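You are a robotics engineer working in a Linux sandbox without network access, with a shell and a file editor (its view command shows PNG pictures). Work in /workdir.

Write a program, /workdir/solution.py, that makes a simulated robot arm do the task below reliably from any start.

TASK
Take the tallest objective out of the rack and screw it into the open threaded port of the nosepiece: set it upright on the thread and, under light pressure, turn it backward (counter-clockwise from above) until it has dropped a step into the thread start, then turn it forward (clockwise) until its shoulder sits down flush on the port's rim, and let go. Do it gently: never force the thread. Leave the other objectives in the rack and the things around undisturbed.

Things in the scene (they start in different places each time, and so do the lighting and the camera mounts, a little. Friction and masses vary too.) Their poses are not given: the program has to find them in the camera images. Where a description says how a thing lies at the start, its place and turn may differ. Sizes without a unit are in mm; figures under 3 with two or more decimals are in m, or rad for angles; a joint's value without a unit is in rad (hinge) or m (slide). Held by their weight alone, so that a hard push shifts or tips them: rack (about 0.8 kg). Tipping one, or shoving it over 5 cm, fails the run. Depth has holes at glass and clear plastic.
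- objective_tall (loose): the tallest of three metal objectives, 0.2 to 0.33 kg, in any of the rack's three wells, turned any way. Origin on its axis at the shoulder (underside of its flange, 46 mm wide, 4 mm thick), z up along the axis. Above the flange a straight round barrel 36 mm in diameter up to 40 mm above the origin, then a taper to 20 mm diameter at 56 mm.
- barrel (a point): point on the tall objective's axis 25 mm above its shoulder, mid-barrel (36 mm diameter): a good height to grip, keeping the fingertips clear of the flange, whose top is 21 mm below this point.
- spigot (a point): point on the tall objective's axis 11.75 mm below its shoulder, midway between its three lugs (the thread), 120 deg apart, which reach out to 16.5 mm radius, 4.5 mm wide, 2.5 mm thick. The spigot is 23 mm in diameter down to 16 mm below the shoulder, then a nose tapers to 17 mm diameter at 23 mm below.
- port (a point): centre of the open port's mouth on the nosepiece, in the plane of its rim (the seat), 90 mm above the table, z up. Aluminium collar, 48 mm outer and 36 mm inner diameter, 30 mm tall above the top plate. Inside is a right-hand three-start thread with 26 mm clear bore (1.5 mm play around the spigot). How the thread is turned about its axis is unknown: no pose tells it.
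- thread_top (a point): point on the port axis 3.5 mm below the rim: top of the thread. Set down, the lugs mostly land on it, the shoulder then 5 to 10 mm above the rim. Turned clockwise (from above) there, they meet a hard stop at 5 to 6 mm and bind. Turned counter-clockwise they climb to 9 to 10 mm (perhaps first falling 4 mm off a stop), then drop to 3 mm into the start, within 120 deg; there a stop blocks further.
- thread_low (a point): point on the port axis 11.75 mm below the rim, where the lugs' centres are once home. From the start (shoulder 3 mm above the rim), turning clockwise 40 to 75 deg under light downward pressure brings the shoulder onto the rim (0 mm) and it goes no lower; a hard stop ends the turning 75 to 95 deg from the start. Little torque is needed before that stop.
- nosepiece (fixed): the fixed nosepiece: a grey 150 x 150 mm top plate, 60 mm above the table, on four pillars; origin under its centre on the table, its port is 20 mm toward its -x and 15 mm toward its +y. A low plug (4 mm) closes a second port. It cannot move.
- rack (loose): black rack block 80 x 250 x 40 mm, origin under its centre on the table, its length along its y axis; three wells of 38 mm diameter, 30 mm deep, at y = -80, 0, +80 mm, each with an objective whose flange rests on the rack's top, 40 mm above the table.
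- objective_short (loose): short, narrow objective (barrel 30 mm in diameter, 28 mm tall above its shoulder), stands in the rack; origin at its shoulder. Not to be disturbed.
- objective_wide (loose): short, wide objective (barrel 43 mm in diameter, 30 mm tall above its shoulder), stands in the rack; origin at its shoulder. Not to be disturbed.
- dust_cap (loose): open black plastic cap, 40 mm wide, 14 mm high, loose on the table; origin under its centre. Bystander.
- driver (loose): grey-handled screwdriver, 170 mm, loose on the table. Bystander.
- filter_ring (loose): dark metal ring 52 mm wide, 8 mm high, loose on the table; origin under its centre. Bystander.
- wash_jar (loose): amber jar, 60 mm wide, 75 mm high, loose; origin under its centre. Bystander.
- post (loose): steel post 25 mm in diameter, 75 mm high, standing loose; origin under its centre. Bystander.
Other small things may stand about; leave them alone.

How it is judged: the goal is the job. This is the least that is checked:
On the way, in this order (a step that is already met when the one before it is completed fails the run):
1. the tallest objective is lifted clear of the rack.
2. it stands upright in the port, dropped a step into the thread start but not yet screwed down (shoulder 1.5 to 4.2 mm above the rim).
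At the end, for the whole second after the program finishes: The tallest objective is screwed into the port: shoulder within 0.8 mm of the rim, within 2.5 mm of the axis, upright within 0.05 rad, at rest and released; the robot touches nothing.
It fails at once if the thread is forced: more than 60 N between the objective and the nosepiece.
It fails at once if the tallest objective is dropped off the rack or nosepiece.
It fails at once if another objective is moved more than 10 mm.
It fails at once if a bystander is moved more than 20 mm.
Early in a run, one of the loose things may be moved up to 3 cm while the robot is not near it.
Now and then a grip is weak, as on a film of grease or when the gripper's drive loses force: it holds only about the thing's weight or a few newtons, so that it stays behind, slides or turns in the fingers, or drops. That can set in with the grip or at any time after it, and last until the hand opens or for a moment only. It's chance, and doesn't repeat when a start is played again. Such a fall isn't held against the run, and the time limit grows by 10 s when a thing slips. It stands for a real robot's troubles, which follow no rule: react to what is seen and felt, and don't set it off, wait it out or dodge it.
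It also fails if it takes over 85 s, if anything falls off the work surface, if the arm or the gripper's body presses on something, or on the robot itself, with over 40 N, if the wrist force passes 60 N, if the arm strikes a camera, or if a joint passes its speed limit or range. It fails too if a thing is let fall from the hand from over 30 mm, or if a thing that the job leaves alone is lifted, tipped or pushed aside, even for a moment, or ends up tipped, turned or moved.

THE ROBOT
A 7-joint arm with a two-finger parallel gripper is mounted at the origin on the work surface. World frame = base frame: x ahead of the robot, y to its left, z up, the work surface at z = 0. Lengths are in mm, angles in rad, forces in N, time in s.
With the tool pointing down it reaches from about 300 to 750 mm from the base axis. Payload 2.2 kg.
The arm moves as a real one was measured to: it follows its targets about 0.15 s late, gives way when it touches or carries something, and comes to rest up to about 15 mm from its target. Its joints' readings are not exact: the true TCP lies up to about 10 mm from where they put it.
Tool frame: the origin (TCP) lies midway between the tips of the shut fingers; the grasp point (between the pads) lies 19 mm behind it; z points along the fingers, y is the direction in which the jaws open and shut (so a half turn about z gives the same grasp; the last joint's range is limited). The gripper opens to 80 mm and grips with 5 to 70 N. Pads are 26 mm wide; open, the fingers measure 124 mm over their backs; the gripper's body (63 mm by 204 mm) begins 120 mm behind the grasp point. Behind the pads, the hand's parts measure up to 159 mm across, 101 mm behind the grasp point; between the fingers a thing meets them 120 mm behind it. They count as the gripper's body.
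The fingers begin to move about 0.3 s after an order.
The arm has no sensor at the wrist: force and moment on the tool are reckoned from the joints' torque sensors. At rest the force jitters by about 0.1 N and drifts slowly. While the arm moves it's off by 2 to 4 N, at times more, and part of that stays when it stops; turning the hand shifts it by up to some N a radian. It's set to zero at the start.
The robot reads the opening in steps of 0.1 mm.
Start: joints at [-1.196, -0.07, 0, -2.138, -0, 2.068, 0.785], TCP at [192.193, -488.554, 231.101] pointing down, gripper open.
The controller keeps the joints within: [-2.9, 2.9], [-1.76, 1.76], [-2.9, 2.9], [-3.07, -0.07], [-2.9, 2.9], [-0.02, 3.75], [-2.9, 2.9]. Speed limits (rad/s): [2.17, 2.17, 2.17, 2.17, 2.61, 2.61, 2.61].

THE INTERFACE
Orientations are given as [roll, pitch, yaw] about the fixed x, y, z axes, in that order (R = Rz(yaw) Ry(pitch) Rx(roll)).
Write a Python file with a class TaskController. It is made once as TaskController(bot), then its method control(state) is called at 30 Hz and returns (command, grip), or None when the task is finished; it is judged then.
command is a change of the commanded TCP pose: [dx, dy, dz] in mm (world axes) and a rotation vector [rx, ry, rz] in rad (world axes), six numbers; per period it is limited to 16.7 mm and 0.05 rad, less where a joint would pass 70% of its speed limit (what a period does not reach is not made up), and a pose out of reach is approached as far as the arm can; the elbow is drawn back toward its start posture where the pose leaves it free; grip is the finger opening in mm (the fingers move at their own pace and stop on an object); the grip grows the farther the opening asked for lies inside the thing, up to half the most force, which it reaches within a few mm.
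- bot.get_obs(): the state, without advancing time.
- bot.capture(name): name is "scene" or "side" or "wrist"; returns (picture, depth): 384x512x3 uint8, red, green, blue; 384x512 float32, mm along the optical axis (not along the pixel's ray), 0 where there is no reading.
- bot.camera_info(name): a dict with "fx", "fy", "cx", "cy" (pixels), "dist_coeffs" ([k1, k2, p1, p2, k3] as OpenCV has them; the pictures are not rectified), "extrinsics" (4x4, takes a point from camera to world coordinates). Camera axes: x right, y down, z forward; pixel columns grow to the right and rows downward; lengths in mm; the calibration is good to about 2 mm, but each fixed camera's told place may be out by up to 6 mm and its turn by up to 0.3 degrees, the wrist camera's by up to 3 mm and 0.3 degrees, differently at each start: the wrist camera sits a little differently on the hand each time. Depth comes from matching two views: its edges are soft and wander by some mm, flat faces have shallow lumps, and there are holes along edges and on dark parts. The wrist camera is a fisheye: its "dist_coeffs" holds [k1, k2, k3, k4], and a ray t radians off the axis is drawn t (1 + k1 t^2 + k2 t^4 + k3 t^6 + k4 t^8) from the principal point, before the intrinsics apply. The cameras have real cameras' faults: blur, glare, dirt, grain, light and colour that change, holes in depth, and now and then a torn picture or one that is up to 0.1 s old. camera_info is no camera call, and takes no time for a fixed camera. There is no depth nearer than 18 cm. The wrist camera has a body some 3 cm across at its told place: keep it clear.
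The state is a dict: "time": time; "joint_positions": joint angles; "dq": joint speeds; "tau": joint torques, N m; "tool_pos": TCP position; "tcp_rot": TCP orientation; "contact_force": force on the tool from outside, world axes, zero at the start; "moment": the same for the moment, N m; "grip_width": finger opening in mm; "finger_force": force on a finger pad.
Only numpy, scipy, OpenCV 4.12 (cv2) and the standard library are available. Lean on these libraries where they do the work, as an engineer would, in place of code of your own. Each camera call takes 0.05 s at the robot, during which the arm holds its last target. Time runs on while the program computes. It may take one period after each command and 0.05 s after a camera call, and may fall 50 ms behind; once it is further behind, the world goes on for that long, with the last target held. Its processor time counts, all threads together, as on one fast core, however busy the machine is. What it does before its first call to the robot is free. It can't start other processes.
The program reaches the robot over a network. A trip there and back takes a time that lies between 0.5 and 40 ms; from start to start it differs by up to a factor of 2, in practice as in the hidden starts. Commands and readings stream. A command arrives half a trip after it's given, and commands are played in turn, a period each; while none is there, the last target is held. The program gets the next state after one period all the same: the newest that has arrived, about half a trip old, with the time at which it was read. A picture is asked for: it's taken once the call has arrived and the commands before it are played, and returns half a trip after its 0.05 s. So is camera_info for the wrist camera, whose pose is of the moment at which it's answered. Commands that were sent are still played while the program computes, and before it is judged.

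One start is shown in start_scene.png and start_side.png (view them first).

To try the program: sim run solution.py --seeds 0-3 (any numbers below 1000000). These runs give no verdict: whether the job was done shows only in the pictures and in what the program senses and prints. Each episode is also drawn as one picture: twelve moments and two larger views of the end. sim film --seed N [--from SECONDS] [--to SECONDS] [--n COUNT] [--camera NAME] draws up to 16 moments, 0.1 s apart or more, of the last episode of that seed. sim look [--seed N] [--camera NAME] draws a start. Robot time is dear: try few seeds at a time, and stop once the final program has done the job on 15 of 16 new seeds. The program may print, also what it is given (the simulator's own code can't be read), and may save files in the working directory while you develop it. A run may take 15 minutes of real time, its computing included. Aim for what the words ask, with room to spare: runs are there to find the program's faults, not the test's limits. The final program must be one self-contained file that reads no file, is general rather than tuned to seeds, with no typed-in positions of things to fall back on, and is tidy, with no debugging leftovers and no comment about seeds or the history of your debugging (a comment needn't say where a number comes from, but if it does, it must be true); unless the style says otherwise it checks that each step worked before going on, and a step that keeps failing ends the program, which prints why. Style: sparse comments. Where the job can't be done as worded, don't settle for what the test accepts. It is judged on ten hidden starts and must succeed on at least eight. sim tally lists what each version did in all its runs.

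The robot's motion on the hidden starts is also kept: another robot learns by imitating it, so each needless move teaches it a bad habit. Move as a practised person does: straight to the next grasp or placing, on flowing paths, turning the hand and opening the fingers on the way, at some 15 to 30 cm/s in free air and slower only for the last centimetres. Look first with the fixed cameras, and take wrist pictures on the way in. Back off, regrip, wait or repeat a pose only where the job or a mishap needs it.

View /workdir/start_scene.png

View /workdir/start_side.png

```bash
cd /workdir; ls -la; sim --help; sim run --help; sim look --help; sim film --help; nproc; python3 -c "import cv2,scipy,numpy;print(cv2.__version__,scipy.__version__,numpy.__version__)"; python3 -c "import matplotlib"
```

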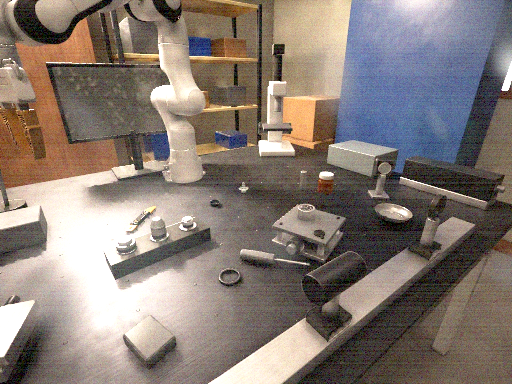

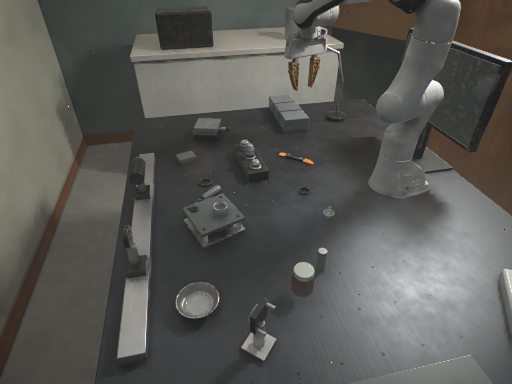

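```text
total 628
drwxr-xr-x  3 agent agent   4096 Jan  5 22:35 .
drwxr-xr-x 23 root  root    4096 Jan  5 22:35 ..
drwxr-xr-x  2 agent agent   4096 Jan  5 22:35 pics
-rw-r--r--  1 agent agent 426034 Jan  1  1970 start_scene.png
-rw-r--r--  1 agent agent 199874 Jan  1  1970 start_side.png
usage: sim [-h] {run,look,film,tally} ...

positional arguments:
  {run,look,film,tally}

options:
  -h, --help            show this help message and exit
usage: sim run [-h] [--seeds SEEDS] [--film] program

positional arguments:
  program

options:
  -h, --help     show this help message and exit
  --seeds SEEDS
  --film
usage: sim look [-h] [--seed SEED] [--camera CAMERA]

options:
  -h, --help       show this help message and exit
  --seed SEED
  --camera CAMERA
usage: sim film [-h] [--seed SEED] [--from START] [--to STOP] [--n N]
                [--camera CAMERA]

options:
  -h, --help       show this help message and exit
  --seed SEED
  --from START
  --to STOP
  --n N
  --camera CAMERA
4
4.12.0 1.16.1 2.3.5
Traceback (most recent call last):
  File "<string>", line 1, in <module>
    import matplotlib
ModuleNotFoundError: No module named 'matplotlib'
```

```bash
cd /workdir; mkdir -p d; cat > probe.py <<'E'
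import numpy as np, pickle, time, os
class TaskController:
    def __init__(s,bot):
        s.bot=bot
    def control(s,st):
        o={'st':st}
        for n in ['scene','side','wrist']:
            o[n]=(s.bot.camera_info(n),[s.bot.capture(n) for _ in range(3)])
            print(n,o[n][0])
        print(st, s.bot.get_obs()['time'])
        k=int(abs(o['scene'][0]['extrinsics'][0][3])*1000)
        pickle.dump(o,open(f'/workdir/d/p{k}.pkl','wb')); print('saved',k)
        return None
E
time sim run probe.py --seeds 0-5; ls d pics
```

```text
seed 0: ran (1.89 s)
  peaks (forces smoothed over 0.04 s; joint_speed as a share of its limit): {'wrist_N': 0.05, 'joint_speed': 0.0}
  printed:
    scene {'fx': 262.3644444444445, 'fy': 262.3644444444445, 'cx': 255.5, 'cy': 191.5, 'dist_coeffs': array([-0.0058,  0.0002,  0.    ,  0.    ,  0.    ]), 'extrinsics': array([[ 5.83629470e-01,  3.67823723e-01, -7.23935322e-01,
             1.09540884e+03],
           [ 8.12012346e-01, -2.60470468e-01,  5.22294059e-01,
            -3.93574317e+02],
           [ 3.54837277e-03, -8.92670625e-01, -4.50695646e-01,
             4.45138727e+02],
           [ 0.00000000e+00,  0.00000000e+00,  0.00000000e+00,
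             1.00000000e+00]])}
    side {'fx': 342.108, 'fy': 342.108, 'cx': 254.47600000000003, 'cy': 191.356, 'dist_coeffs': array([0., 0., 0., 0., 0.]), 'extrinsics': array([[-9.76834841e-01,  1.05994076e-01, -1.85900374e-01,
             7.26759903e+02],
           [ 2.13273625e-01,  5.53458291e-01, -8.05107621e-01,
             9.42743104e+02],
           [ 1.75514646e-02, -8.26104822e-01, -5.63243082e-01,
             7.22758514e+02],
           [ 0.00000000e+00,  0.00000000e+00,  0.00000000e+00,
             1.00000000e+00]])}
    wrist {'fx': 335.44000000000005, 'fy': 335.20000000000005, 'cx': 255.5, 'cy': 191.5, 'dist_coeffs': array([-0.012,  0.   ,  0.   ,  0.   ]), 'extrinsics': array([[-9.30417299e-01, -3.56327660e-01, -8.57569174e-02,
             2.28776773e+02],
           [-3.66501263e-01,  9.05026904e-01,  2.15877576e-01,
            -5.47944697e+02],
           [ 6.89165734e-04,  2.32286250e-01, -9.72647224e-01,
             4.15448961e+02],
           [ 0.00000000e+00,  0.00000000e+00,  0.00000000e+00,
             1.00000000e+00]])}
    {'time': 0.0, 'joint_positions': array([-1.19601388e+00, -6.67712643e-02,  2.58511764e-05, -2.13772742e+00,
           -7.97847484e-08,  2.06797768e+00,  7.85025516e-01]), 'dq': array([-0.00128902, -0.00078134, -0.00099672, -0.00011269,  0.00053189,
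            0.00231858,  0.000302  ]), 'tau': array([-5.66950822e-02, -2.86276502e+01, -4.45188025e-02,  2.31200446e+01,
            5.59661273e-01,  2.47443596e+00, -1.51543904e-02]), 'tool_pos': array([ 192.13624752, -488.39337951,  229.4806239 ]), 'tcp_rot': array([ 3.14159078e+00,  2.97847493e-03, -1.19601356e+00]), 'contact_force': array([0., 0., 0.]), 'moment': array([-0.00146942, -0.00095048, -0.00221025]), 'finger_force': 0.0, 'grip_width': 80.514} 0.5833
    saved 1095408
seed 1: ran (1.87 s)
  peaks (forces smoothed over 0.04 s; joint_speed as a share of its limit): {'wrist_N': 0.05, 'joint_speed': 0.0}
  printed:
    scene {'fx': 262.3644444444445, 'fy': 262.3644444444445, 'cx': 255.5, 'cy': 191.5, 'dist_coeffs': array([-0.0058,  0.0002,  0.    ,  0.    ,  0.    ]), 'extrinsics': array([[ 6.05739565e-01,  3.30122647e-01, -7.23946557e-01,
             1.09820226e+03],
           [ 7.95612805e-01, -2.41088989e-01,  5.55766465e-01,
            -4.14988081e+02],
           [ 8.93555275e-03, -9.12630888e-01, -4.08686944e-01,
             4.06764156e+02],
           [ 0.00000000e+00,  0.00000000e+00,  0.00000000e+00,
             1.00000000e+00]])}
    side {'fx': 342.108, 'fy': 342.108, 'cx': 254.47600000000003, 'cy': 191.356, 'dist_coeffs': array([0., 0., 0., 0., 0.]), 'extrinsics': array([[-9.70324517e-01,  1.52227609e-01, -1.87875191e-01,
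             7.26326600e+02],
           [ 2.41096941e-01,  5.49595268e-01, -7.99885809e-01,
             9.57072011e+02],
           [-1.85093887e-02, -8.21444944e-01, -5.69987373e-01,
             7.37176861e+02],
           [ 0.00000000e+00,  0.00000000e+00,  0.00000000e+00,
             1.00000000e+00]])}
    wrist {'fx': 335.44000000000005, 'fy': 335.20000000000005, 'cx': 255.5, 'cy': 191.5, 'dist_coeffs': array([-0.012,  0.   ,  0.   ,  0.   ]), 'extrinsics': array([[-9.30417336e-01, -3.56327579e-01, -8.57568463e-02,
             2.28774333e+02],
           [-3.66501167e-01,  9.05026955e-01,  2.15877526e-01,
            -5.47945364e+02],
           [ 6.89141181e-04,  2.32286177e-01, -9.72647242e-01,
             4.15449270e+02],
           [ 0.00000000e+00,  0.00000000e+00,  0.00000000e+00,
             1.00000000e+00]])}
    {'time': 0.0, 'joint_positions': array([-1.19599755e+00, -6.67562990e-02,  3.07806441e-06, -2.13774368e+00,
            4.53313343e-06,  2.06802087e+00,  7.84993239e-01]), 'dq': array([-0.00109196, -0.00028087,  0.00157434,  0.00105312,  0.00070105,
            0.00129568,  0.00068808]), 'tau': array([-4.85825407e-02, -2.85672852e+01, -1.54991399e-02,  2.31919024e+01,
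            6.13433661e-01,  2.49762035e+00, -1.60995441e-02]), 'tool_pos': array([ 192.13611998, -488.39886062,  229.46899505]), 'tcp_rot': array([-3.14158886e+00,  2.96650186e-03, -1.19598988e+00]), 'contact_force': array([0., 0., 0.]), 'moment': array([ 0.00218109, -0.00499024,  0.00147641]), 'finger_force': 0.0, 'grip_width': 80.514} 0.5667
    saved 1098202
seed 2: ran (1.85 s)
  peaks (forces smoothed over 0.04 s; joint_speed as a share of its limit): {'wrist_N': 0.05, 'joint_speed': 0.0}
  printed:
    scene {'fx': 262.3644444444445, 'fy': 262.3644444444445, 'cx': 255.5, 'cy': 191.5, 'dist_coeffs': array([-0.0058,  0.0002,  0.    ,  0.    ,  0.    ]), 'extrinsics': array([[ 5.70525624e-01,  3.54299137e-01, -7.40926875e-01,
             1.11471716e+03],
           [ 8.20994833e-01, -2.69802404e-01,  5.03164136e-01,
            -3.87417396e+02],
           [-2.16332333e-02, -8.95365168e-01, -4.44806946e-01,
             4.30907980e+02],
           [ 0.00000000e+00,  0.00000000e+00,  0.00000000e+00,
             1.00000000e+00]])}
    side {'fx': 342.108, 'fy': 342.108, 'cx': 254.47600000000003, 'cy': 191.356, 'dist_coeffs': array([0., 0., 0., 0., 0.]), 'extrinsics': array([[-9.80016440e-01,  1.12417129e-01, -1.64104130e-01,
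             7.22600043e+02],
           [ 1.98888309e-01,  5.67665558e-01, -7.98873742e-01,
             9.61003256e+02],
           [ 3.34917008e-03, -8.15547794e-01, -5.78680032e-01,
             7.58933509e+02],
           [ 0.00000000e+00,  0.00000000e+00,  0.00000000e+00,
             1.00000000e+00]])}
    wrist {'fx': 335.44000000000005, 'fy': 335.20000000000005, 'cx': 255.5, 'cy': 191.5, 'dist_coeffs': array([-0.012,  0.   ,  0.   ,  0.   ]), 'extrinsics': array([[-9.30417372e-01, -3.56327477e-01, -8.57568806e-02,
             2.28773504e+02],
           [-3.66501076e-01,  9.05026923e-01,  2.15877813e-01,
            -5.47946697e+02],
           [ 6.89089427e-04,  2.32286456e-01, -9.72647175e-01,
             4.15448773e+02],
           [ 0.00000000e+00,  0.00000000e+00,  0.00000000e+00,
             1.00000000e+00]])}
    {'time': 0.0, 'joint_positions': array([-1.19597557e+00, -6.67557401e-02,  1.35806180e-05, -2.13772894e+00,
           -1.32331060e-05,  2.06803398e+00,  7.85004122e-01]), 'dq': array([ 0.00089864,  0.0002568 ,  0.00092693, -0.00109513,  0.00053469,
            0.00060807,  0.00027151]), 'tau': array([ -0.05778409, -28.62269343,  -0.10571943,  23.11938619,
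             0.57619891,   2.47853285,  -0.0804487 ]), 'tool_pos': array([ 192.15182787, -488.40373634,  229.47667208]), 'tcp_rot': array([ 3.14158012e+00,  2.93922849e-03, -1.19595983e+00]), 'contact_force': array([0., 0., 0.]), 'moment': array([ 0.0005493 ,  0.00286574, -0.00156079]), 'finger_force': 0.0, 'grip_width': 80.514} 0.55
    saved 1114717
seed 3: ran (1.83 s)
  peaks (forces smoothed over 0.04 s; joint_speed as a share of its limit): {'wrist_N': 0.05, 'joint_speed': 0.0}
  printed:
    scene {'fx': 262.3644444444445, 'fy': 262.3644444444445, 'cx': 255.5, 'cy': 191.5, 'dist_coeffs': array([-0.0058,  0.0002,  0.    ,  0.    ,  0.    ]), 'extrinsics': array([[ 5.79546234e-01,  3.59931636e-01, -7.31146620e-01,
             1.11394100e+03],
           [ 8.14918787e-01, -2.62335059e-01,  5.16805271e-01,
            -4.02858130e+02],
           [-5.79082478e-03, -8.95337665e-01, -4.45350348e-01,
             4.32182869e+02],
           [ 0.00000000e+00,  0.00000000e+00,  0.00000000e+00,
             1.00000000e+00]])}
    side {'fx': 342.108, 'fy': 342.108, 'cx': 254.47600000000003, 'cy': 191.356, 'dist_coeffs': array([0., 0., 0., 0., 0.]), 'extrinsics': array([[-9.77528372e-01,  1.09047545e-01, -1.80407633e-01,
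             7.06306340e+02],
           [ 2.10712657e-01,  5.30626646e-01, -8.20996674e-01,
             9.66597451e+02],
           [ 6.20142535e-03, -8.40561714e-01, -5.41680300e-01,
             7.23454067e+02],
           [ 0.00000000e+00,  0.00000000e+00,  0.00000000e+00,
             1.00000000e+00]])}
    wrist {'fx': 335.44000000000005, 'fy': 335.20000000000005, 'cx': 255.5, 'cy': 191.5, 'dist_coeffs': array([-0.012,  0.   ,  0.   ,  0.   ]), 'extrinsics': array([[-9.30417345e-01, -3.56327572e-01, -8.57567846e-02,
             2.28775725e+02],
           [-3.66501145e-01,  9.05026981e-01,  2.15877453e-01,
            -5.47944601e+02],
           [ 6.89115043e-04,  2.32286087e-01, -9.72647263e-01,
             4.15449319e+02],
           [ 0.00000000e+00,  0.00000000e+00,  0.00000000e+00,
             1.00000000e+00]])}
    {'time': 0.0, 'joint_positions': array([-1.19599140e+00, -6.67586783e-02, -2.72931348e-06, -2.13773080e+00,
            2.65110751e-05,  2.06801227e+00,  7.85009271e-01]), 'dq': array([ 1.95207595e-04,  5.22765946e-04, -1.46598539e-04, -7.81365634e-04,
           -1.18195394e-04, -5.47176880e-04,  9.57751337e-05]), 'tau': array([ 3.50213283e-03, -2.85969155e+01, -7.42035171e-02,  2.30642577e+01,
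            5.74629532e-01,  2.51357021e+00, -3.50110772e-03]), 'tool_pos': array([ 192.14218815, -488.39971933,  229.47546385]), 'tcp_rot': array([-3.14156924e+00,  2.95985139e-03, -1.19601604e+00]), 'contact_force': array([0., 0., 0.]), 'moment': array([-0.00145161, -0.002018  , -0.00308588]), 'finger_force': 0.0, 'grip_width': 80.514} 0.5333
    saved 1113940
seed 4: ran (1.85 s)
  peaks (forces smoothed over 0.04 s; joint_speed as a share of its limit): {'wrist_N': 0.05, 'joint_speed': 0.0}
  printed:
    scene {'fx': 262.3644444444445, 'fy': 262.3644444444445, 'cx': 255.5, 'cy': 191.5, 'dist_coeffs': array([-0.0058,  0.0002,  0.    ,  0.    ,  0.    ]), 'extrinsics': array([[ 5.71673964e-01,  3.38249588e-01, -7.47513274e-01,
             1.11151233e+03],
           [ 8.20414119e-01, -2.47280167e-01,  5.15531951e-01,
            -3.77775247e+02],
           [-1.04667375e-02, -9.07986638e-01, -4.18868371e-01,
             4.31823222e+02],
           [ 0.00000000e+00,  0.00000000e+00,  0.00000000e+00,
             1.00000000e+00]])}
    side {'fx': 342.108, 'fy': 342.108, 'cx': 254.47600000000003, 'cy': 191.356, 'dist_coeffs': array([0., 0., 0., 0., 0.]), 'extrinsics': array([[-9.65531191e-01,  1.44092380e-01, -2.16764630e-01,
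             7.41959800e+02],
           [ 2.60207838e-01,  5.54931085e-01, -7.90154018e-01,
             9.29928887e+02],
           [ 6.43425846e-03, -8.19322206e-01, -5.73297238e-01,
             7.51719663e+02],
           [ 0.00000000e+00,  0.00000000e+00,  0.00000000e+00,
             1.00000000e+00]])}
    wrist {'fx': 335.44000000000005, 'fy': 335.20000000000005, 'cx': 255.5, 'cy': 191.5, 'dist_coeffs': array([-0.012,  0.   ,  0.   ,  0.   ]), 'extrinsics': array([[-9.30417372e-01, -3.56327477e-01, -8.57568806e-02,
             2.28773457e+02],
           [-3.66501076e-01,  9.05026923e-01,  2.15877813e-01,
            -5.47945552e+02],
           [ 6.89089427e-04,  2.32286456e-01, -9.72647175e-01,
             4.15449344e+02],
           [ 0.00000000e+00,  0.00000000e+00,  0.00000000e+00,
             1.00000000e+00]])}
    {'time': 0.0, 'joint_positions': array([-1.19599370e+00, -6.67556115e-02,  8.96941066e-06, -2.13771771e+00,
            7.93948587e-06,  2.06801116e+00,  7.84973835e-01]), 'dq': array([-3.31047722e-04, -8.21660658e-04, -4.99328361e-04,  2.05134970e-04,
            3.98650033e-04,  2.82864590e-06,  9.22810977e-05]), 'tau': array([ -0.03612106, -28.67154713,  -0.09626285,  23.13045643,
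             0.54716874,   2.55800216,  -0.09507211]), 'tool_pos': array([ 192.14446582, -488.40407858,  229.47982756]), 'tcp_rot': array([-3.14158621e+00,  2.95093708e-03, -1.19596237e+00]), 'contact_force': array([0., 0., 0.]), 'moment': array([ 0.00573176, -0.00411679,  0.00615526]), 'finger_force': 0.0, 'grip_width': 80.514} 0.55
    saved 1111512
seed 5: ran (1.84 s)
  peaks (forces smoothed over 0.04 s; joint_speed as a share of its limit): {'wrist_N': 0.05, 'joint_speed': 0.0}
  printed:
    scene {'fx': 262.3644444444445, 'fy': 262.3644444444445, 'cx': 255.5, 'cy': 191.5, 'dist_coeffs': array([-0.0058,  0.0002,  0.    ,  0.    ,  0.    ]), 'extrinsics': array([[ 5.91874983e-01,  3.55405437e-01, -7.23443833e-01,
             1.10174051e+03],
           [ 8.05817642e-01, -2.40317967e-01,  5.41207172e-01,
            -4.05779162e+02],
           [ 1.84914200e-02, -9.03290789e-01, -4.28630164e-01,
             4.31012411e+02],
           [ 0.00000000e+00,  0.00000000e+00,  0.00000000e+00,
             1.00000000e+00]])}
    side {'fx': 342.108, 'fy': 342.108, 'cx': 254.47600000000003, 'cy': 191.356, 'dist_coeffs': array([0., 0., 0., 0., 0.]), 'extrinsics': array([[-9.73059783e-01,  1.46167491e-01, -1.78296730e-01,
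             7.09351726e+02],
           [ 2.29499090e-01,  5.40229404e-01, -8.09618650e-01,
             9.53761016e+02],
           [-2.20187911e-02, -8.28726285e-01, -5.59220813e-01,
             7.42621937e+02],
           [ 0.00000000e+00,  0.00000000e+00,  0.00000000e+00,
             1.00000000e+00]])}
    wrist {'fx': 335.44000000000005, 'fy': 335.20000000000005, 'cx': 255.5, 'cy': 191.5, 'dist_coeffs': array([-0.012,  0.   ,  0.   ,  0.   ]), 'extrinsics': array([[-9.30417342e-01, -3.56327575e-01, -8.57568073e-02,
             2.28775244e+02],
           [-3.66501154e-01,  9.05026961e-01,  2.15877520e-01,
            -5.47946138e+02],
           [ 6.89109748e-04,  2.32286157e-01, -9.72647247e-01,
             4.15448646e+02],
           [ 0.00000000e+00,  0.00000000e+00,  0.00000000e+00,
             1.00000000e+00]])}
    {'time': 0.0, 'joint_positions': array([-1.19599017e+00, -6.67729265e-02,  4.72335555e-06, -2.13775570e+00,
            1.10415579e-05,  2.06799064e+00,  7.84968889e-01]), 'dq': array([-0.0006024 , -0.00141778,  0.00052914, -0.00013369,  0.00047581,
           -0.00142686, -0.00068904]), 'tau': array([-1.09429611e-02, -2.86862088e+01, -4.09373611e-02,  2.30364720e+01,
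            5.36275730e-01,  2.46354129e+00,  9.47965882e-03]), 'tool_pos': array([ 192.13722208, -488.38463742,  229.46951359]), 'tcp_rot': array([-3.14158319e+00,  2.99213652e-03, -1.19595962e+00]), 'contact_force': array([0., 0., 0.]), 'moment': array([-0.0004844 ,  0.00129658,  0.00207844]), 'finger_force': 0.0, 'grip_width': 80.514} 0.5417
    saved 1101740
6 run
d:
p1095408.pkl
p1098202.pkl
p1101740.pkl
p1111512.pkl
p1113940.pkl
p1114717.pkl

pics:

real	0m12.121s
user	0m0.023s
sys	0m0.008s
```

```bash
cd /workdir; cat > v.py <<'E'
import numpy as np,cv2,pickle,glob
def cloud(info,d):
    v,u=np.mgrid[:384,:512]
    K=np.array([[info['fx'],0,info['cx']],[0,info['fy'],info['cy']],[0,0,1]])
    p=np.stack([u,v],-1).reshape(-1,1,2).astype(np.float64)
    D=np.array(info['dist_coeffs'])
    n=(cv2.fisheye.undistortPoints(p,K,D) if len(D)==4 else cv2.undistortPoints(p,K,D)).reshape(384,512,2)
    P=np.dstack([n*d[...,None],d]);T=info['extrinsics']
    return P@T[:3,:3].T+T[:3,3]
def hm(P,d,res=2):
    Q=P[d>0]; Q=Q[(Q[:,0]>200)&(Q[:,0]<900)&(abs(Q[:,1])<500)&(Q[:,2]<150)]
    Q=Q[np.argsort(Q[:,2])]
    H=np.full((700//res,1000//res),-99.);H[((Q[:,0]-200)/res).astype(int),((Q[:,1]+500)/res).astype(int)]=Q[:,2]
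    im=cv2.applyColorMap(np.clip((H+10)*2.1,0,255).astype(np.uint8),cv2.COLORMAP_TURBO);im[H==-99]=0
    return im
if __name__=='__main__':
  rows=[];r2=[]
  for k in [1095408,1098202,1114717,1113940,1111512,1101740]:
    o=pickle.load(open(f'd/p{k}.pkl','rb'))
    r=[];q=[]
    for n in ['scene','side']:
        i,c=o[n]; r.append(hm(cloud(i,c[0][1]),c[0][1]));q.append(c[0][0][...,::-1])
    q.append(o['wrist'][1][0][0][...,::-1])
    rows.append(np.hstack(r));r2.append(np.hstack(q))
  cv2.imwrite('a.png',np.hstack([np.vstack(rows[:3]),np.vstack(rows[3:])]));cv2.imwrite('b.png',np.vstack(r2[1:5]))
E
python3 v.py
```

View /workdir/a.png

View /workdir/b.png

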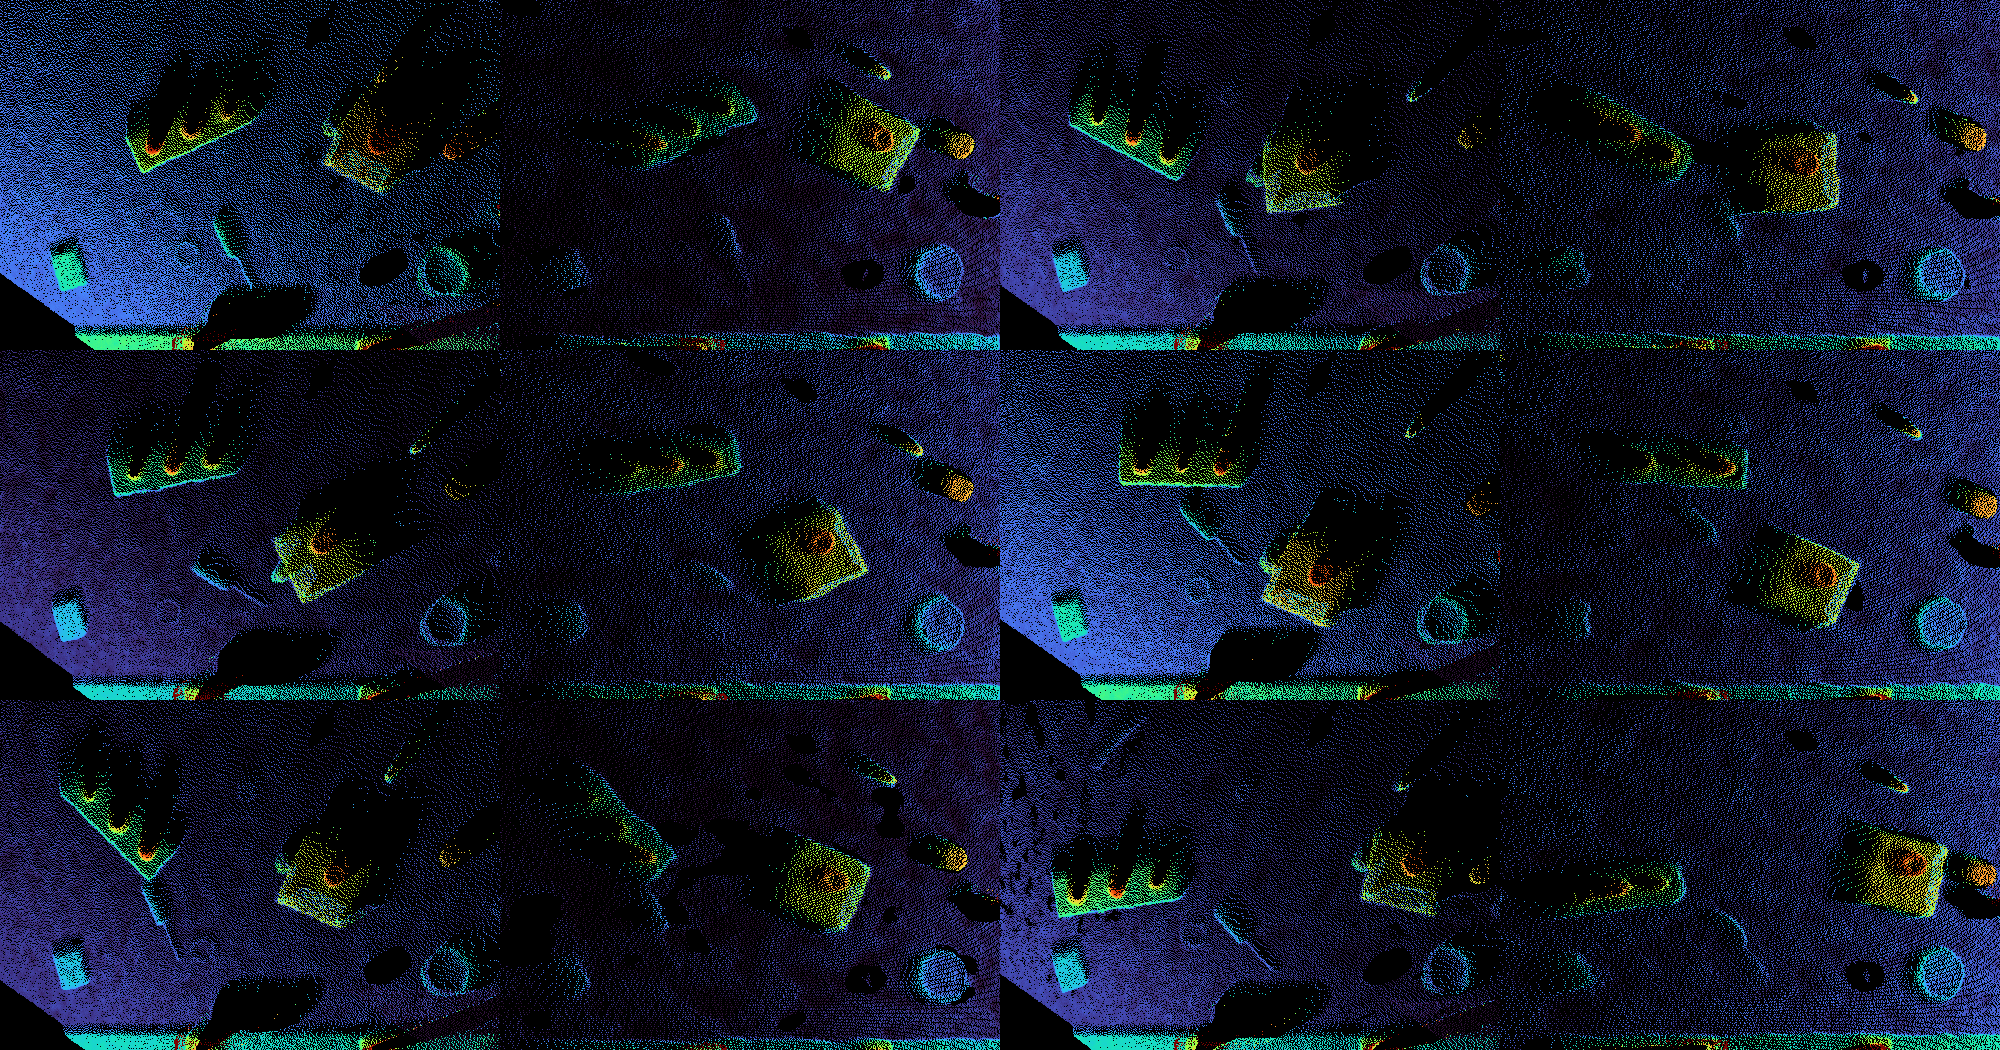

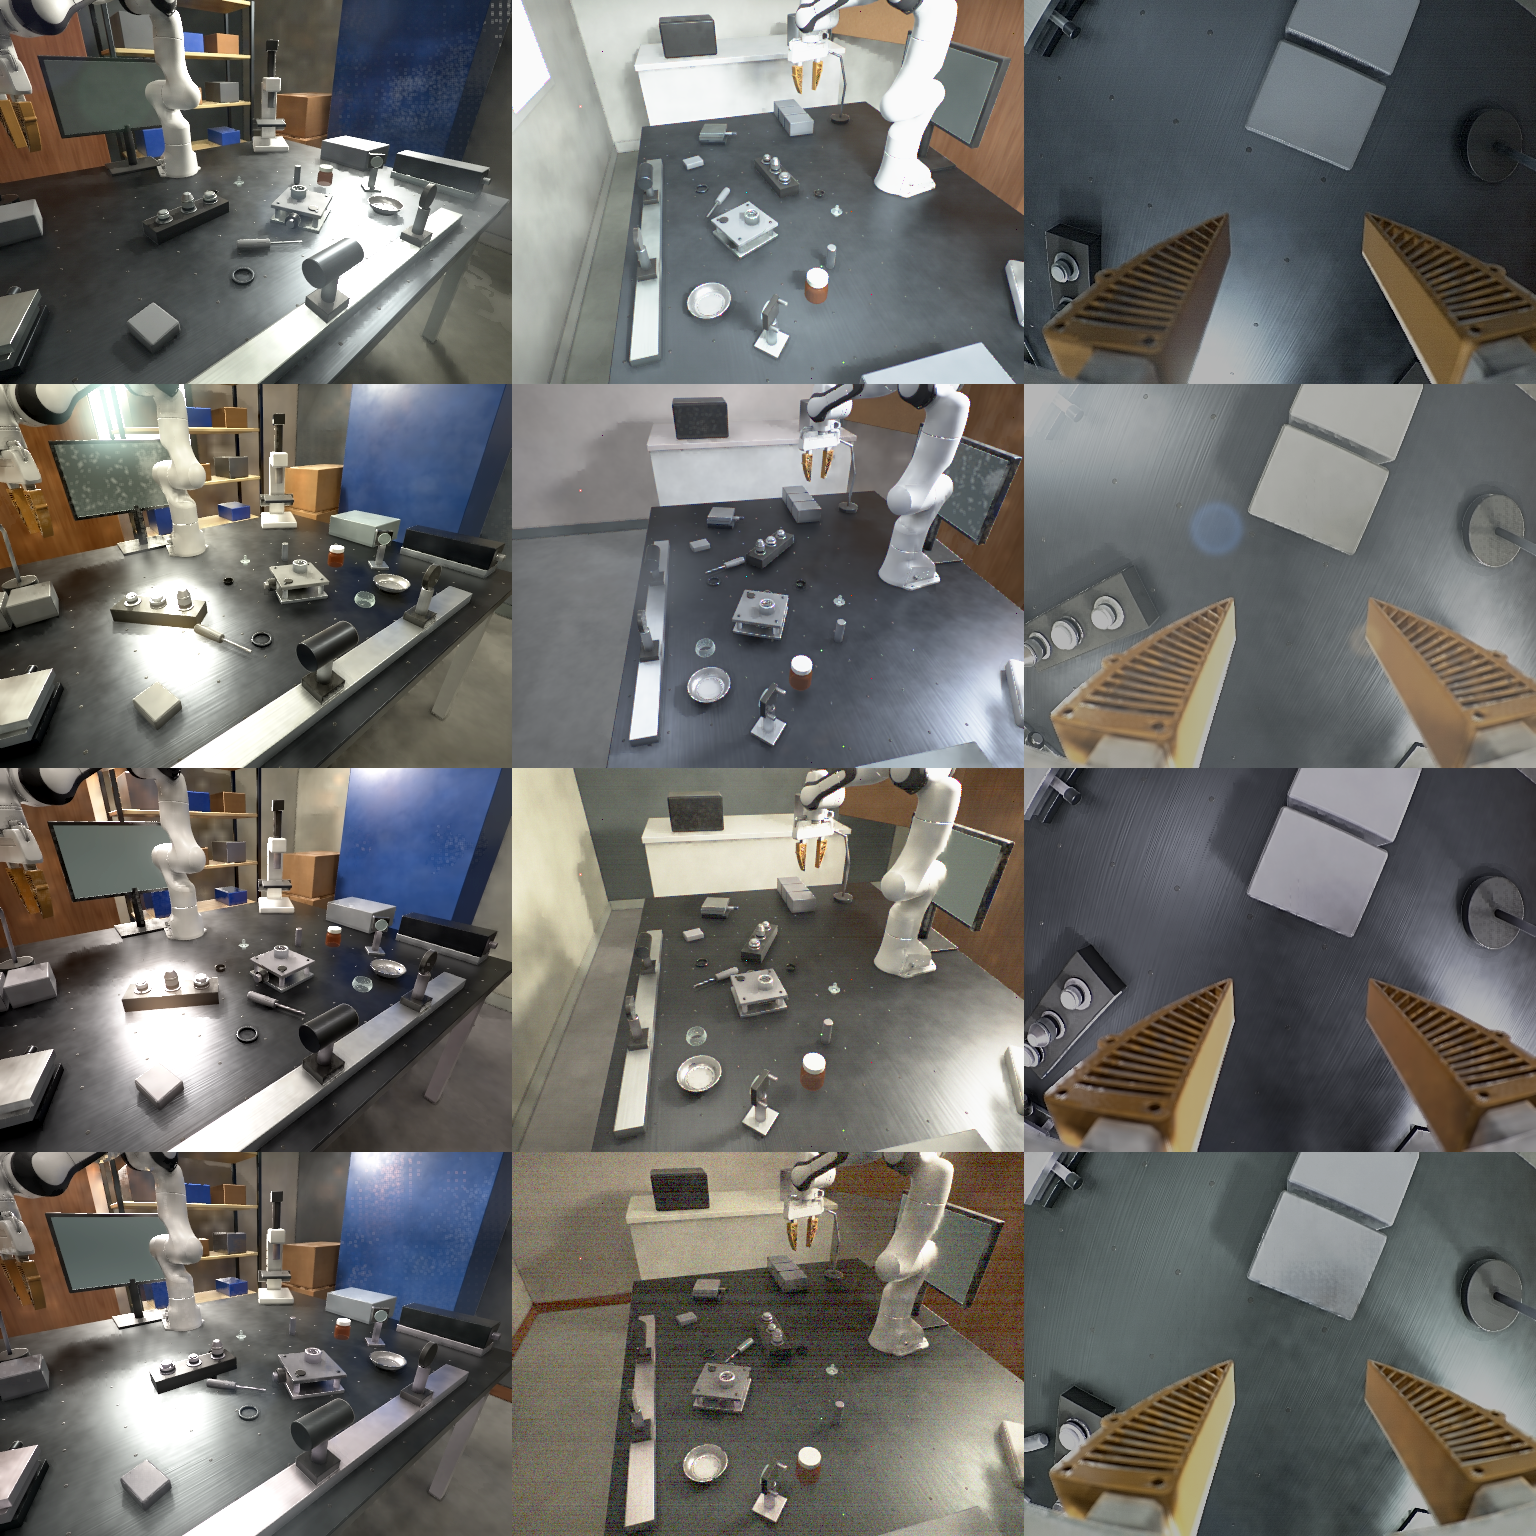

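```bash
cd /workdir; cat > vis.py <<'E'
import cv2
import numpy as np
from scipy import ndimage, optimize
from scipy.spatial.transform import Rotation as Rot

cv2.setNumThreads(1)

RACK_TOP, PLATE_TOP, RIM = 40.0, 60.0, 90.0
WELL_PITCH = 80.0
CELL = 5.0
GRID_ORIGIN = np.array([150.0, -650.0])
GRID_SHAPE = (140, 260)


def unit(angle):
    return np.array([np.cos(angle), np.sin(angle)])


class Camera:
    def __init__(self, bot, name):
        self.bot, self.name = bot, name
        info = bot.camera_info(name)
        self.K = np.array([[info["fx"], 0, info["cx"]], [0, info["fy"], info["cy"]], [0, 0, 1]])
        self.D = np.array(info["dist_coeffs"], float)
        self.pose = np.array(info["extrinsics"], float)
        v, u = np.mgrid[:384, :512]
        self.rays = self.unproject(np.dstack([u, v])).reshape(384, 512, 3).astype(np.float32)

    def unproject(self, pixels):
        undistort = cv2.fisheye.undistortPoints if len(self.D) == 4 else cv2.undistortPoints
        xy = undistort(np.asarray(pixels, float).reshape(-1, 1, 2), self.K, self.D).reshape(-1, 2)
        return np.c_[xy, np.ones(len(xy))]

    def cloud(self, depth, pose, step=1):
        """World points, with the depth rescaled so that the table comes out at z = 0."""
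        depth, rays = depth[::step, ::step], self.rays[::step, ::step]
        rays, depth = rays[depth > 0], depth[depth > 0]
        eye = pose[:3, 3]
        offsets = (rays * depth[:, None]) @ pose[:3, :3].T
        points = offsets + eye
        near = np.hypot(points[:, 0], points[:, 1]) < 900
        low = np.flatnonzero(near & (points[:, 0] > 150) & (np.abs(points[:, 2]) < 28))[::8]
        if len(low) < 50:
            return points[near]
        scale = -eye[2] / offsets[low, 2]
        error = scale - np.median(scale)
        for _ in range(4):
            keep = np.abs(error) <= 2.5 * np.median(np.abs(error))
            fit = np.linalg.lstsq(rays[low[keep]], scale[keep], rcond=None)[0]
            error = scale - rays[low] @ fit
        return (eye + offsets * (rays @ fit)[:, None])[near]


def height_map(points):
    cells = np.floor((points[:, :2] - GRID_ORIGIN) / CELL).astype(int)
    ok = ((cells >= 0) & (cells < GRID_SHAPE)).all(1) & (points[:, 2] < 160)
    heights = np.full(GRID_SHAPE, -np.inf)
    np.maximum.at(heights, tuple(cells[ok].T), points[ok, 2])
    return heights


def find_block(heights, length, width, low, high):
    """Best free-standing rectangle with heights in low..high: (score, centre, direction)."""
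    table = (np.abs(heights) < 12).astype(np.float32)
    top = ((heights > low) & (heights < high)).astype(np.float32)
    inner = top - 2 * table - (heights > high + 15)
    outer = (0.3 * table - (heights > low)).astype(np.float32)
    x, y = np.mgrid[-32:33, -32:33] * CELL
    best = (-np.inf, None, None)
    for angle in np.arange(0, np.pi if length != width else np.pi / 2, np.radians(5)):
        c, s = unit(angle)
        edge = np.maximum(np.abs(c * x + s * y) - length / 2, np.abs(c * y - s * x) - width / 2)
        body, ring = np.float32(edge < 0), np.float32((edge > 8) & (edge < 25))
        score = (cv2.filter2D(inner, -1, body / body.sum(), borderType=cv2.BORDER_CONSTANT)
                 + cv2.filter2D(outer, -1, ring / ring.sum(), borderType=cv2.BORDER_CONSTANT))
        cell = np.unravel_index(score.argmax(), score.shape)
        if score[cell] > best[0]:
            best = (score[cell], GRID_ORIGIN + (np.array(cell) + 0.5) * CELL, angle)
    return best


def around(points, centre, radius):
    return points[np.hypot(*(points[:, :2] - centre[:2]).T) < radius]


def well_tops(points, centre, angle):
    """Top (x, y, z) of what stands in each well, tallest first."""
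    tops = []
    points = points[(points[:, 2] > RACK_TOP - 10) & (points[:, 2] < 115)]
    for k in (-1, 0, 1):
        well = centre + k * WELL_PITCH * unit(angle)
        z = np.sort(around(points, well, 28)[:, 2])
        tops.append([*well, z[-12:].mean() if len(z) else 0.0])
    return np.array(sorted(tops, key=lambda top: -top[2]))


def find_collar(points, centre):
    points = around(points, centre, 62)
    points = points[(points[:, 2] > PLATE_TOP + 18) & (points[:, 2] < RIM + 12)]
    if len(points) < 15:
        return None
    return np.percentile(points[:, :2], [5, 95], axis=0).mean(0)
E
cat > t1.py <<'E'
from vis import *
import pickle,time
np.set_printoptions(precision=1,suppress=True)
class B:
    def __init__(s,o):s.o=o
    def camera_info(s,n):return s.o[n][0]
ims=[]
for k in [1095408,1098202,1114717,1113940,1111512,1101740]:
    o=pickle.load(open(f'd/p{k}.pkl','rb'));t=time.time()
    cs=[Camera(B(o),n) for n in ('scene','side')];t1=time.time()
    P=np.vstack([c.cloud(o[c.name][1][0][1],c.pose) for c in cs])
    H=height_map(P);t2=time.time()
    r=find_block(H,250,80,28,100);n=find_block(H,150,150,50,95)
    w=well_tops(P,*r[1:]);p=find_collar(P,n[1])
    print(r,n,w[:,2],w[0],p,np.hypot(*(p-n[1])),t1-t,t2-t1,time.time()-t2)
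    im=cv2.resize(cv2.applyColorMap(np.clip((H+10)*2.1,0,255).astype(np.uint8),cv2.COLORMAP_TURBO),None,fx=3,fy=3,interpolation=0)
    for q in [*w[:,:2],p]: cv2.circle(im,tuple(((q-GRID_ORIGIN)/CELL*3)[::-1].astype(int).tolist()),14,(255,255,255))
    ims.append(im)
cv2.imwrite('a.png',np.hstack([np.vstack(ims[:3]),np.vstack(ims[3:])]))
st=o['st'];T=np.eye(4);T[:3,:3]=Rot.from_euler('xyz',st['tcp_rot']).as_matrix();T[:3,3]=st['tool_pos']
np.set_printoptions(precision=4);print(np.linalg.inv(T)@o['wrist'][0]['extrinsics'])
E
python3 t1.py
```

View /workdir/a.png

```text
(np.float32(0.9286119), array([ 452.5, -112.5]), np.float64(2.007128639793479)) (np.float32(1.016106), array([487.5, 247.5]), np.float64(1.0471975511965976)) [94.9 69.5 65.7] [ 486.3 -185.    94.9] [478.1 270.2] 24.553138209030642 0.03569364547729492 0.030617952346801758 0.16379857063293457
(np.float32(0.96560574), array([ 437.5, -152.5]), np.float64(1.7453292519943295)) (np.float32(1.1431789), array([612.5, 137.5]), np.float64(0.4363323129985824)) [90.9 69.5 65.8] [ 437.5 -152.5   90.9] [588. 144.] 25.29689793688981 0.031742095947265625 0.030402660369873047 0.16203618049621582
(np.float32(0.9653231), array([ 452.5, -257.5]), np.float64(0.7853981633974483)) (np.float32(1.1097925), array([572.5, 152.5]), np.float64(1.1344640137963142)) [92.1 69.  63.9] [ 509.1 -200.9   92.1] [557.8 173.6] 25.72286563773525 0.03158426284790039 0.025812387466430664 0.16531729698181152
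(np.float32(1.0682827), array([ 472.5, -237.5]), np.float64(1.0471975511965976)) (np.float32(1.1402692), array([547.5,  97.5]), np.float64(0.08726646259971647)) [92.7 69.6 68. ] [ 472.5 -237.5   92.7] [529.7 111.3] 22.49412996345682 0.029283761978149414 0.026460886001586914 0.16404056549072266
(np.float32(0.99111855), array([ 427.5, -132.5]), np.float64(1.48352986419518)) (np.float32(1.0605221), array([662.5, 122.5]), np.float64(1.1344640137963142)) [91.5 69.8 66.8] [434.5 -52.8  91.5] [647.8 148.9] 30.21529635684358 0.029119014739990234 0.030556917190551758 0.16496992111206055
(np.float32(1.0160949), array([ 577.5, -262.5]), np.float64(1.7453292519943295)) (np.float32(1.1288214), array([547.5, 307.5]), np.float64(1.3089969389957472)) [94.2 70.8 67. ] [ 577.5 -262.5   94.2] [530.2 325.6] 25.047797340260537 0.031209945678710938 0.028338193893432617 0.17217779159545898
[[   0.0004   -0.9733   -0.2294   68.2831]
 [   1.        0.0002    0.0008  -12.2892]
 [  -0.0007   -0.2294    0.9733 -186.1842]
 [   0.        0.        0.        1.    ]]
```

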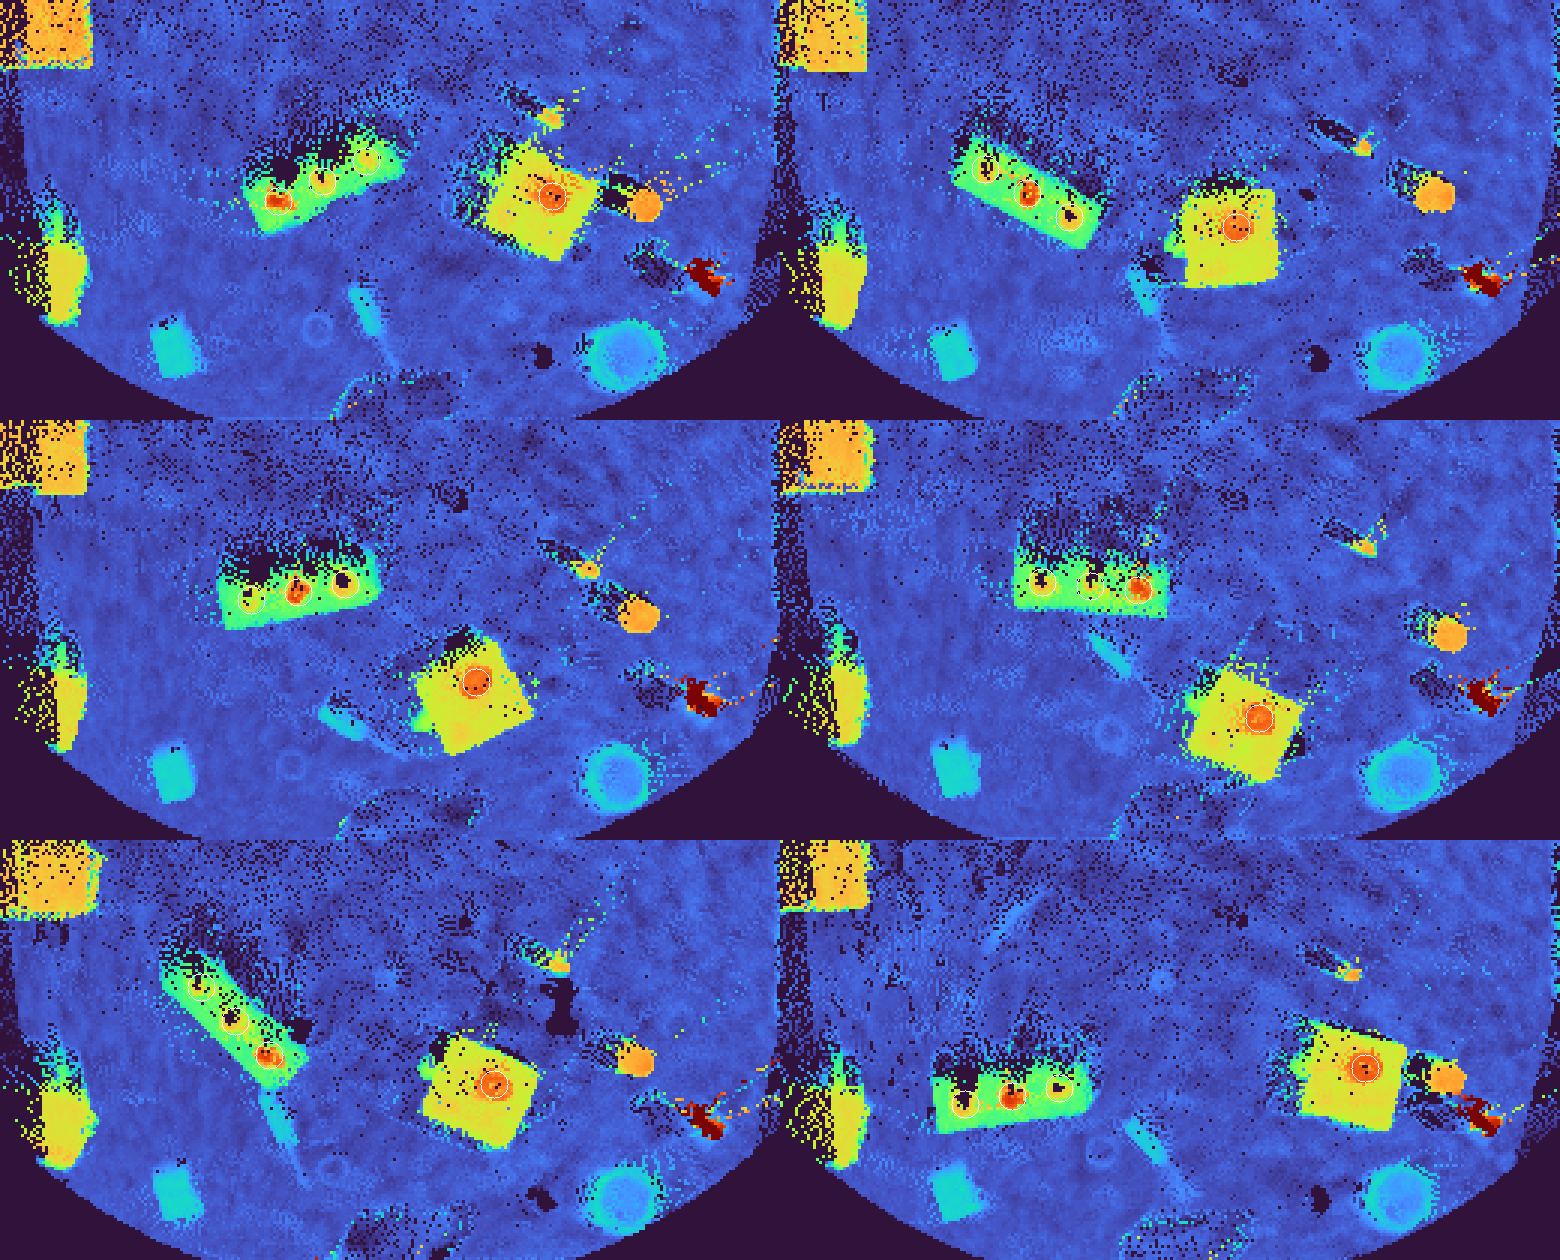

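```bash
cd /workdir; cat vis.py > probe.py; cat >> probe.py <<'E'
import pickle
class TaskController:
    def __init__(s,bot):
        s.bot=bot;s.g=s.run();s.log=[];s.pics=[];s.grip=80;s.tag=''
    def control(s,st):
        s.st=st
        try: c=next(s.g)
        except StopIteration:
            pickle.dump((s.log,s.pics),open(f'/workdir/d/m{s.k}.pkl','wb'));return None
        s.log.append((st,s.p.copy(),s.yaw,s.tag));return c,s.grip
    def move(s,p,yaw,T):
        p0,y0=s.p.copy(),s.yaw;n=int(T*30)
        for i in range(1,n+1):
            u=i/n;u=u**3*(10-15*u+6*u*u)
            q=p0+(np.array(p)-p0)*u;y=y0+(yaw-y0)*u
            c=[*(q-s.p),0,0,y-s.yaw];s.p=q;s.yaw=y;yield c
    def wait(s,T):
        yield from s.move(s.p,s.yaw,T)
    def fix(s,p,T):
        for i in range(int(T*30)):
            d=(p-s.st['tool_pos'])*.08;s.p=s.p+d;yield [*d,0,0,0]
    def snap(s):
        a=s.bot.get_obs();im,d=s.bot.capture('wrist');b=s.bot.get_obs();i=s.bot.camera_info('wrist');s.pics.append((im,d,i,b));print(a['time'],b['time'],s.bot.get_obs()['time'],b['tool_pos']-s.p)
        return s.w.cloud(d,i['extrinsics'])
    def run(s):
        cs=[Camera(s.bot,n) for n in ('scene','side')];s.w=Camera(s.bot,'wrist');s.k=int(cs[0].pose[0,3]*1000)
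        P=np.vstack([c.cloud(s.bot.capture(c.name)[1],c.pose) for c in cs]);H=height_map(P)
        r=find_block(H,250,80,28,100);n=find_block(H,150,150,50,95)
        w=well_tops(P,*r[1:])[0];port=find_collar(P,n[1])
        s.p=s.st['tool_pos'].copy();s.yaw=s.st['tcp_rot'][2]
        s.snap()
        s.tag='go';yield from s.move([*w[:2],170],0.3,2.2);yield from s.wait(.8)
        P=s.snap();Q=around(P,w,40);Q=Q[(Q[:,2]>88)&(Q[:,2]<110)];o=Q.mean(0);print(w,o)
        s.grip=60
        s.tag='down';yield from s.move([*o[:2],110],.3,.8);yield from s.fix([*o[:2],110],1.2)
        P=s.snap();Q=around(P,o,25);Q=Q[(Q[:,2]>88)&(Q[:,2]<105)];o=Q.mean(0);print(o)
        s.tag='down2';yield from s.move(s.p-[0,0,58],.3,1);yield from s.fix([*o[:2],52],1.);s.snap()
        s.tag='close';s.grip=25;yield from s.wait(1.2);s.snap()
        s.tag='lift';yield from s.move(s.p+[0,0,100],.3,1.2);yield from s.wait(.5);s.snap()
        s.tag='carry';yield from s.move([*(port-45*unit(1.1)),145],1.1,2);yield from s.wait(.5);s.snap()
        yield from s.move([*(port-20*unit(1.1)),145],1.1,.6);yield from s.wait(.4);s.snap()
        yield from s.move([*port,145],1.1,.6);yield from s.wait(.4);s.snap()
        s.tag='ramp'
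        for ax in range(3):
          for sg in (1,-1):
            for i in range(30):
                d=np.eye(3)[ax]*sg*.4;s.p=s.p+d;yield [*d,0,0,0]
        s.tag='turn';yield from s.move(s.p,3.2,2.5);yield from s.move(s.p,1.1,2.5)
E
sim run probe.py --seeds 0-1
```

```text
seed 0: ran (27.78 s, 0.23 s of it while the program computed)
  peaks (forces smoothed over 0.04 s; joint_speed as a share of its limit): {'wrist_N': 4.76, 'joint_speed': 0.57}
  printed:
    0.3667 0.4333 0.4417 [-0.00219102 -0.00235279 -0.00323141]
    3.4417 3.5083 3.525 [-4.74839202  3.62739965  0.01803398]
    [ 486.30946094 -180.00462296   95.25340683] [ 494.95508346 -198.11519267   94.11395442]
    5.525 5.5833 5.6 [-2.7513348   2.22539463  1.30244337]
    [ 495.85810209 -195.74070612   94.14492441]
    7.6 7.6667 7.675 [-2.23430936  2.20196287 -2.89379769]
    8.875 8.9417 8.9583 [-2.120349    1.97754693 -2.78437893]
    10.6583 10.7167 10.7333 [ 2.43355992 -2.38923089 -5.92199915]
    13.2333 13.3 13.3083 [-6.56949432 -0.65198862 -3.13480804]
    14.3083 14.375 14.3917 [-4.0860591   0.38306426 -4.01449708]
    15.3917 15.45 15.4667 [-2.19303077  1.55675886 -4.29266621]
seed 1: ran (27.74 s, 0.23 s of it while the program computed)
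  peaks (forces smoothed over 0.04 s; joint_speed as a share of its limit): {'wrist_N': 5.01, 'joint_speed': 0.57}
  printed:
    0.3583 0.425 0.4333 [-0.01227875 -0.01264108  0.02242051]
    3.4333 3.4917 3.5083 [-5.3866243   3.30125694  0.47037422]
    [ 437.5        -152.5          89.37476677] [ 436.71567565 -159.16712215   93.90073799]
    5.5083 5.575 5.5833 [-4.26089465  3.28884767 -0.38484698]
    [ 437.18099638 -157.0150791    94.22613143]
    7.5833 7.65 7.6583 [-1.66403519  1.87844333 -0.03859326]
    8.8583 8.925 8.9333 [-1.54028064e+00  1.62014264e+00  1.01143657e-03]
    10.6333 10.6917 10.7083 [ 2.37635556 -0.83727829 -6.05115   ]
    13.2083 13.2667 13.2833 [ 0.08159367  2.147478   -4.97509116]
    14.2833 14.35 14.3583 [ 0.50520417  0.3857096  -5.0196128 ]
    15.3583 15.425 15.4333 [ 0.65454177 -0.51276523 -4.90800581]
seed 0 drawn, picture: /workdir/pics/film_8_0.png
seed 1 drawn, picture: /workdir/pics/film_8_1.png
2 run
```

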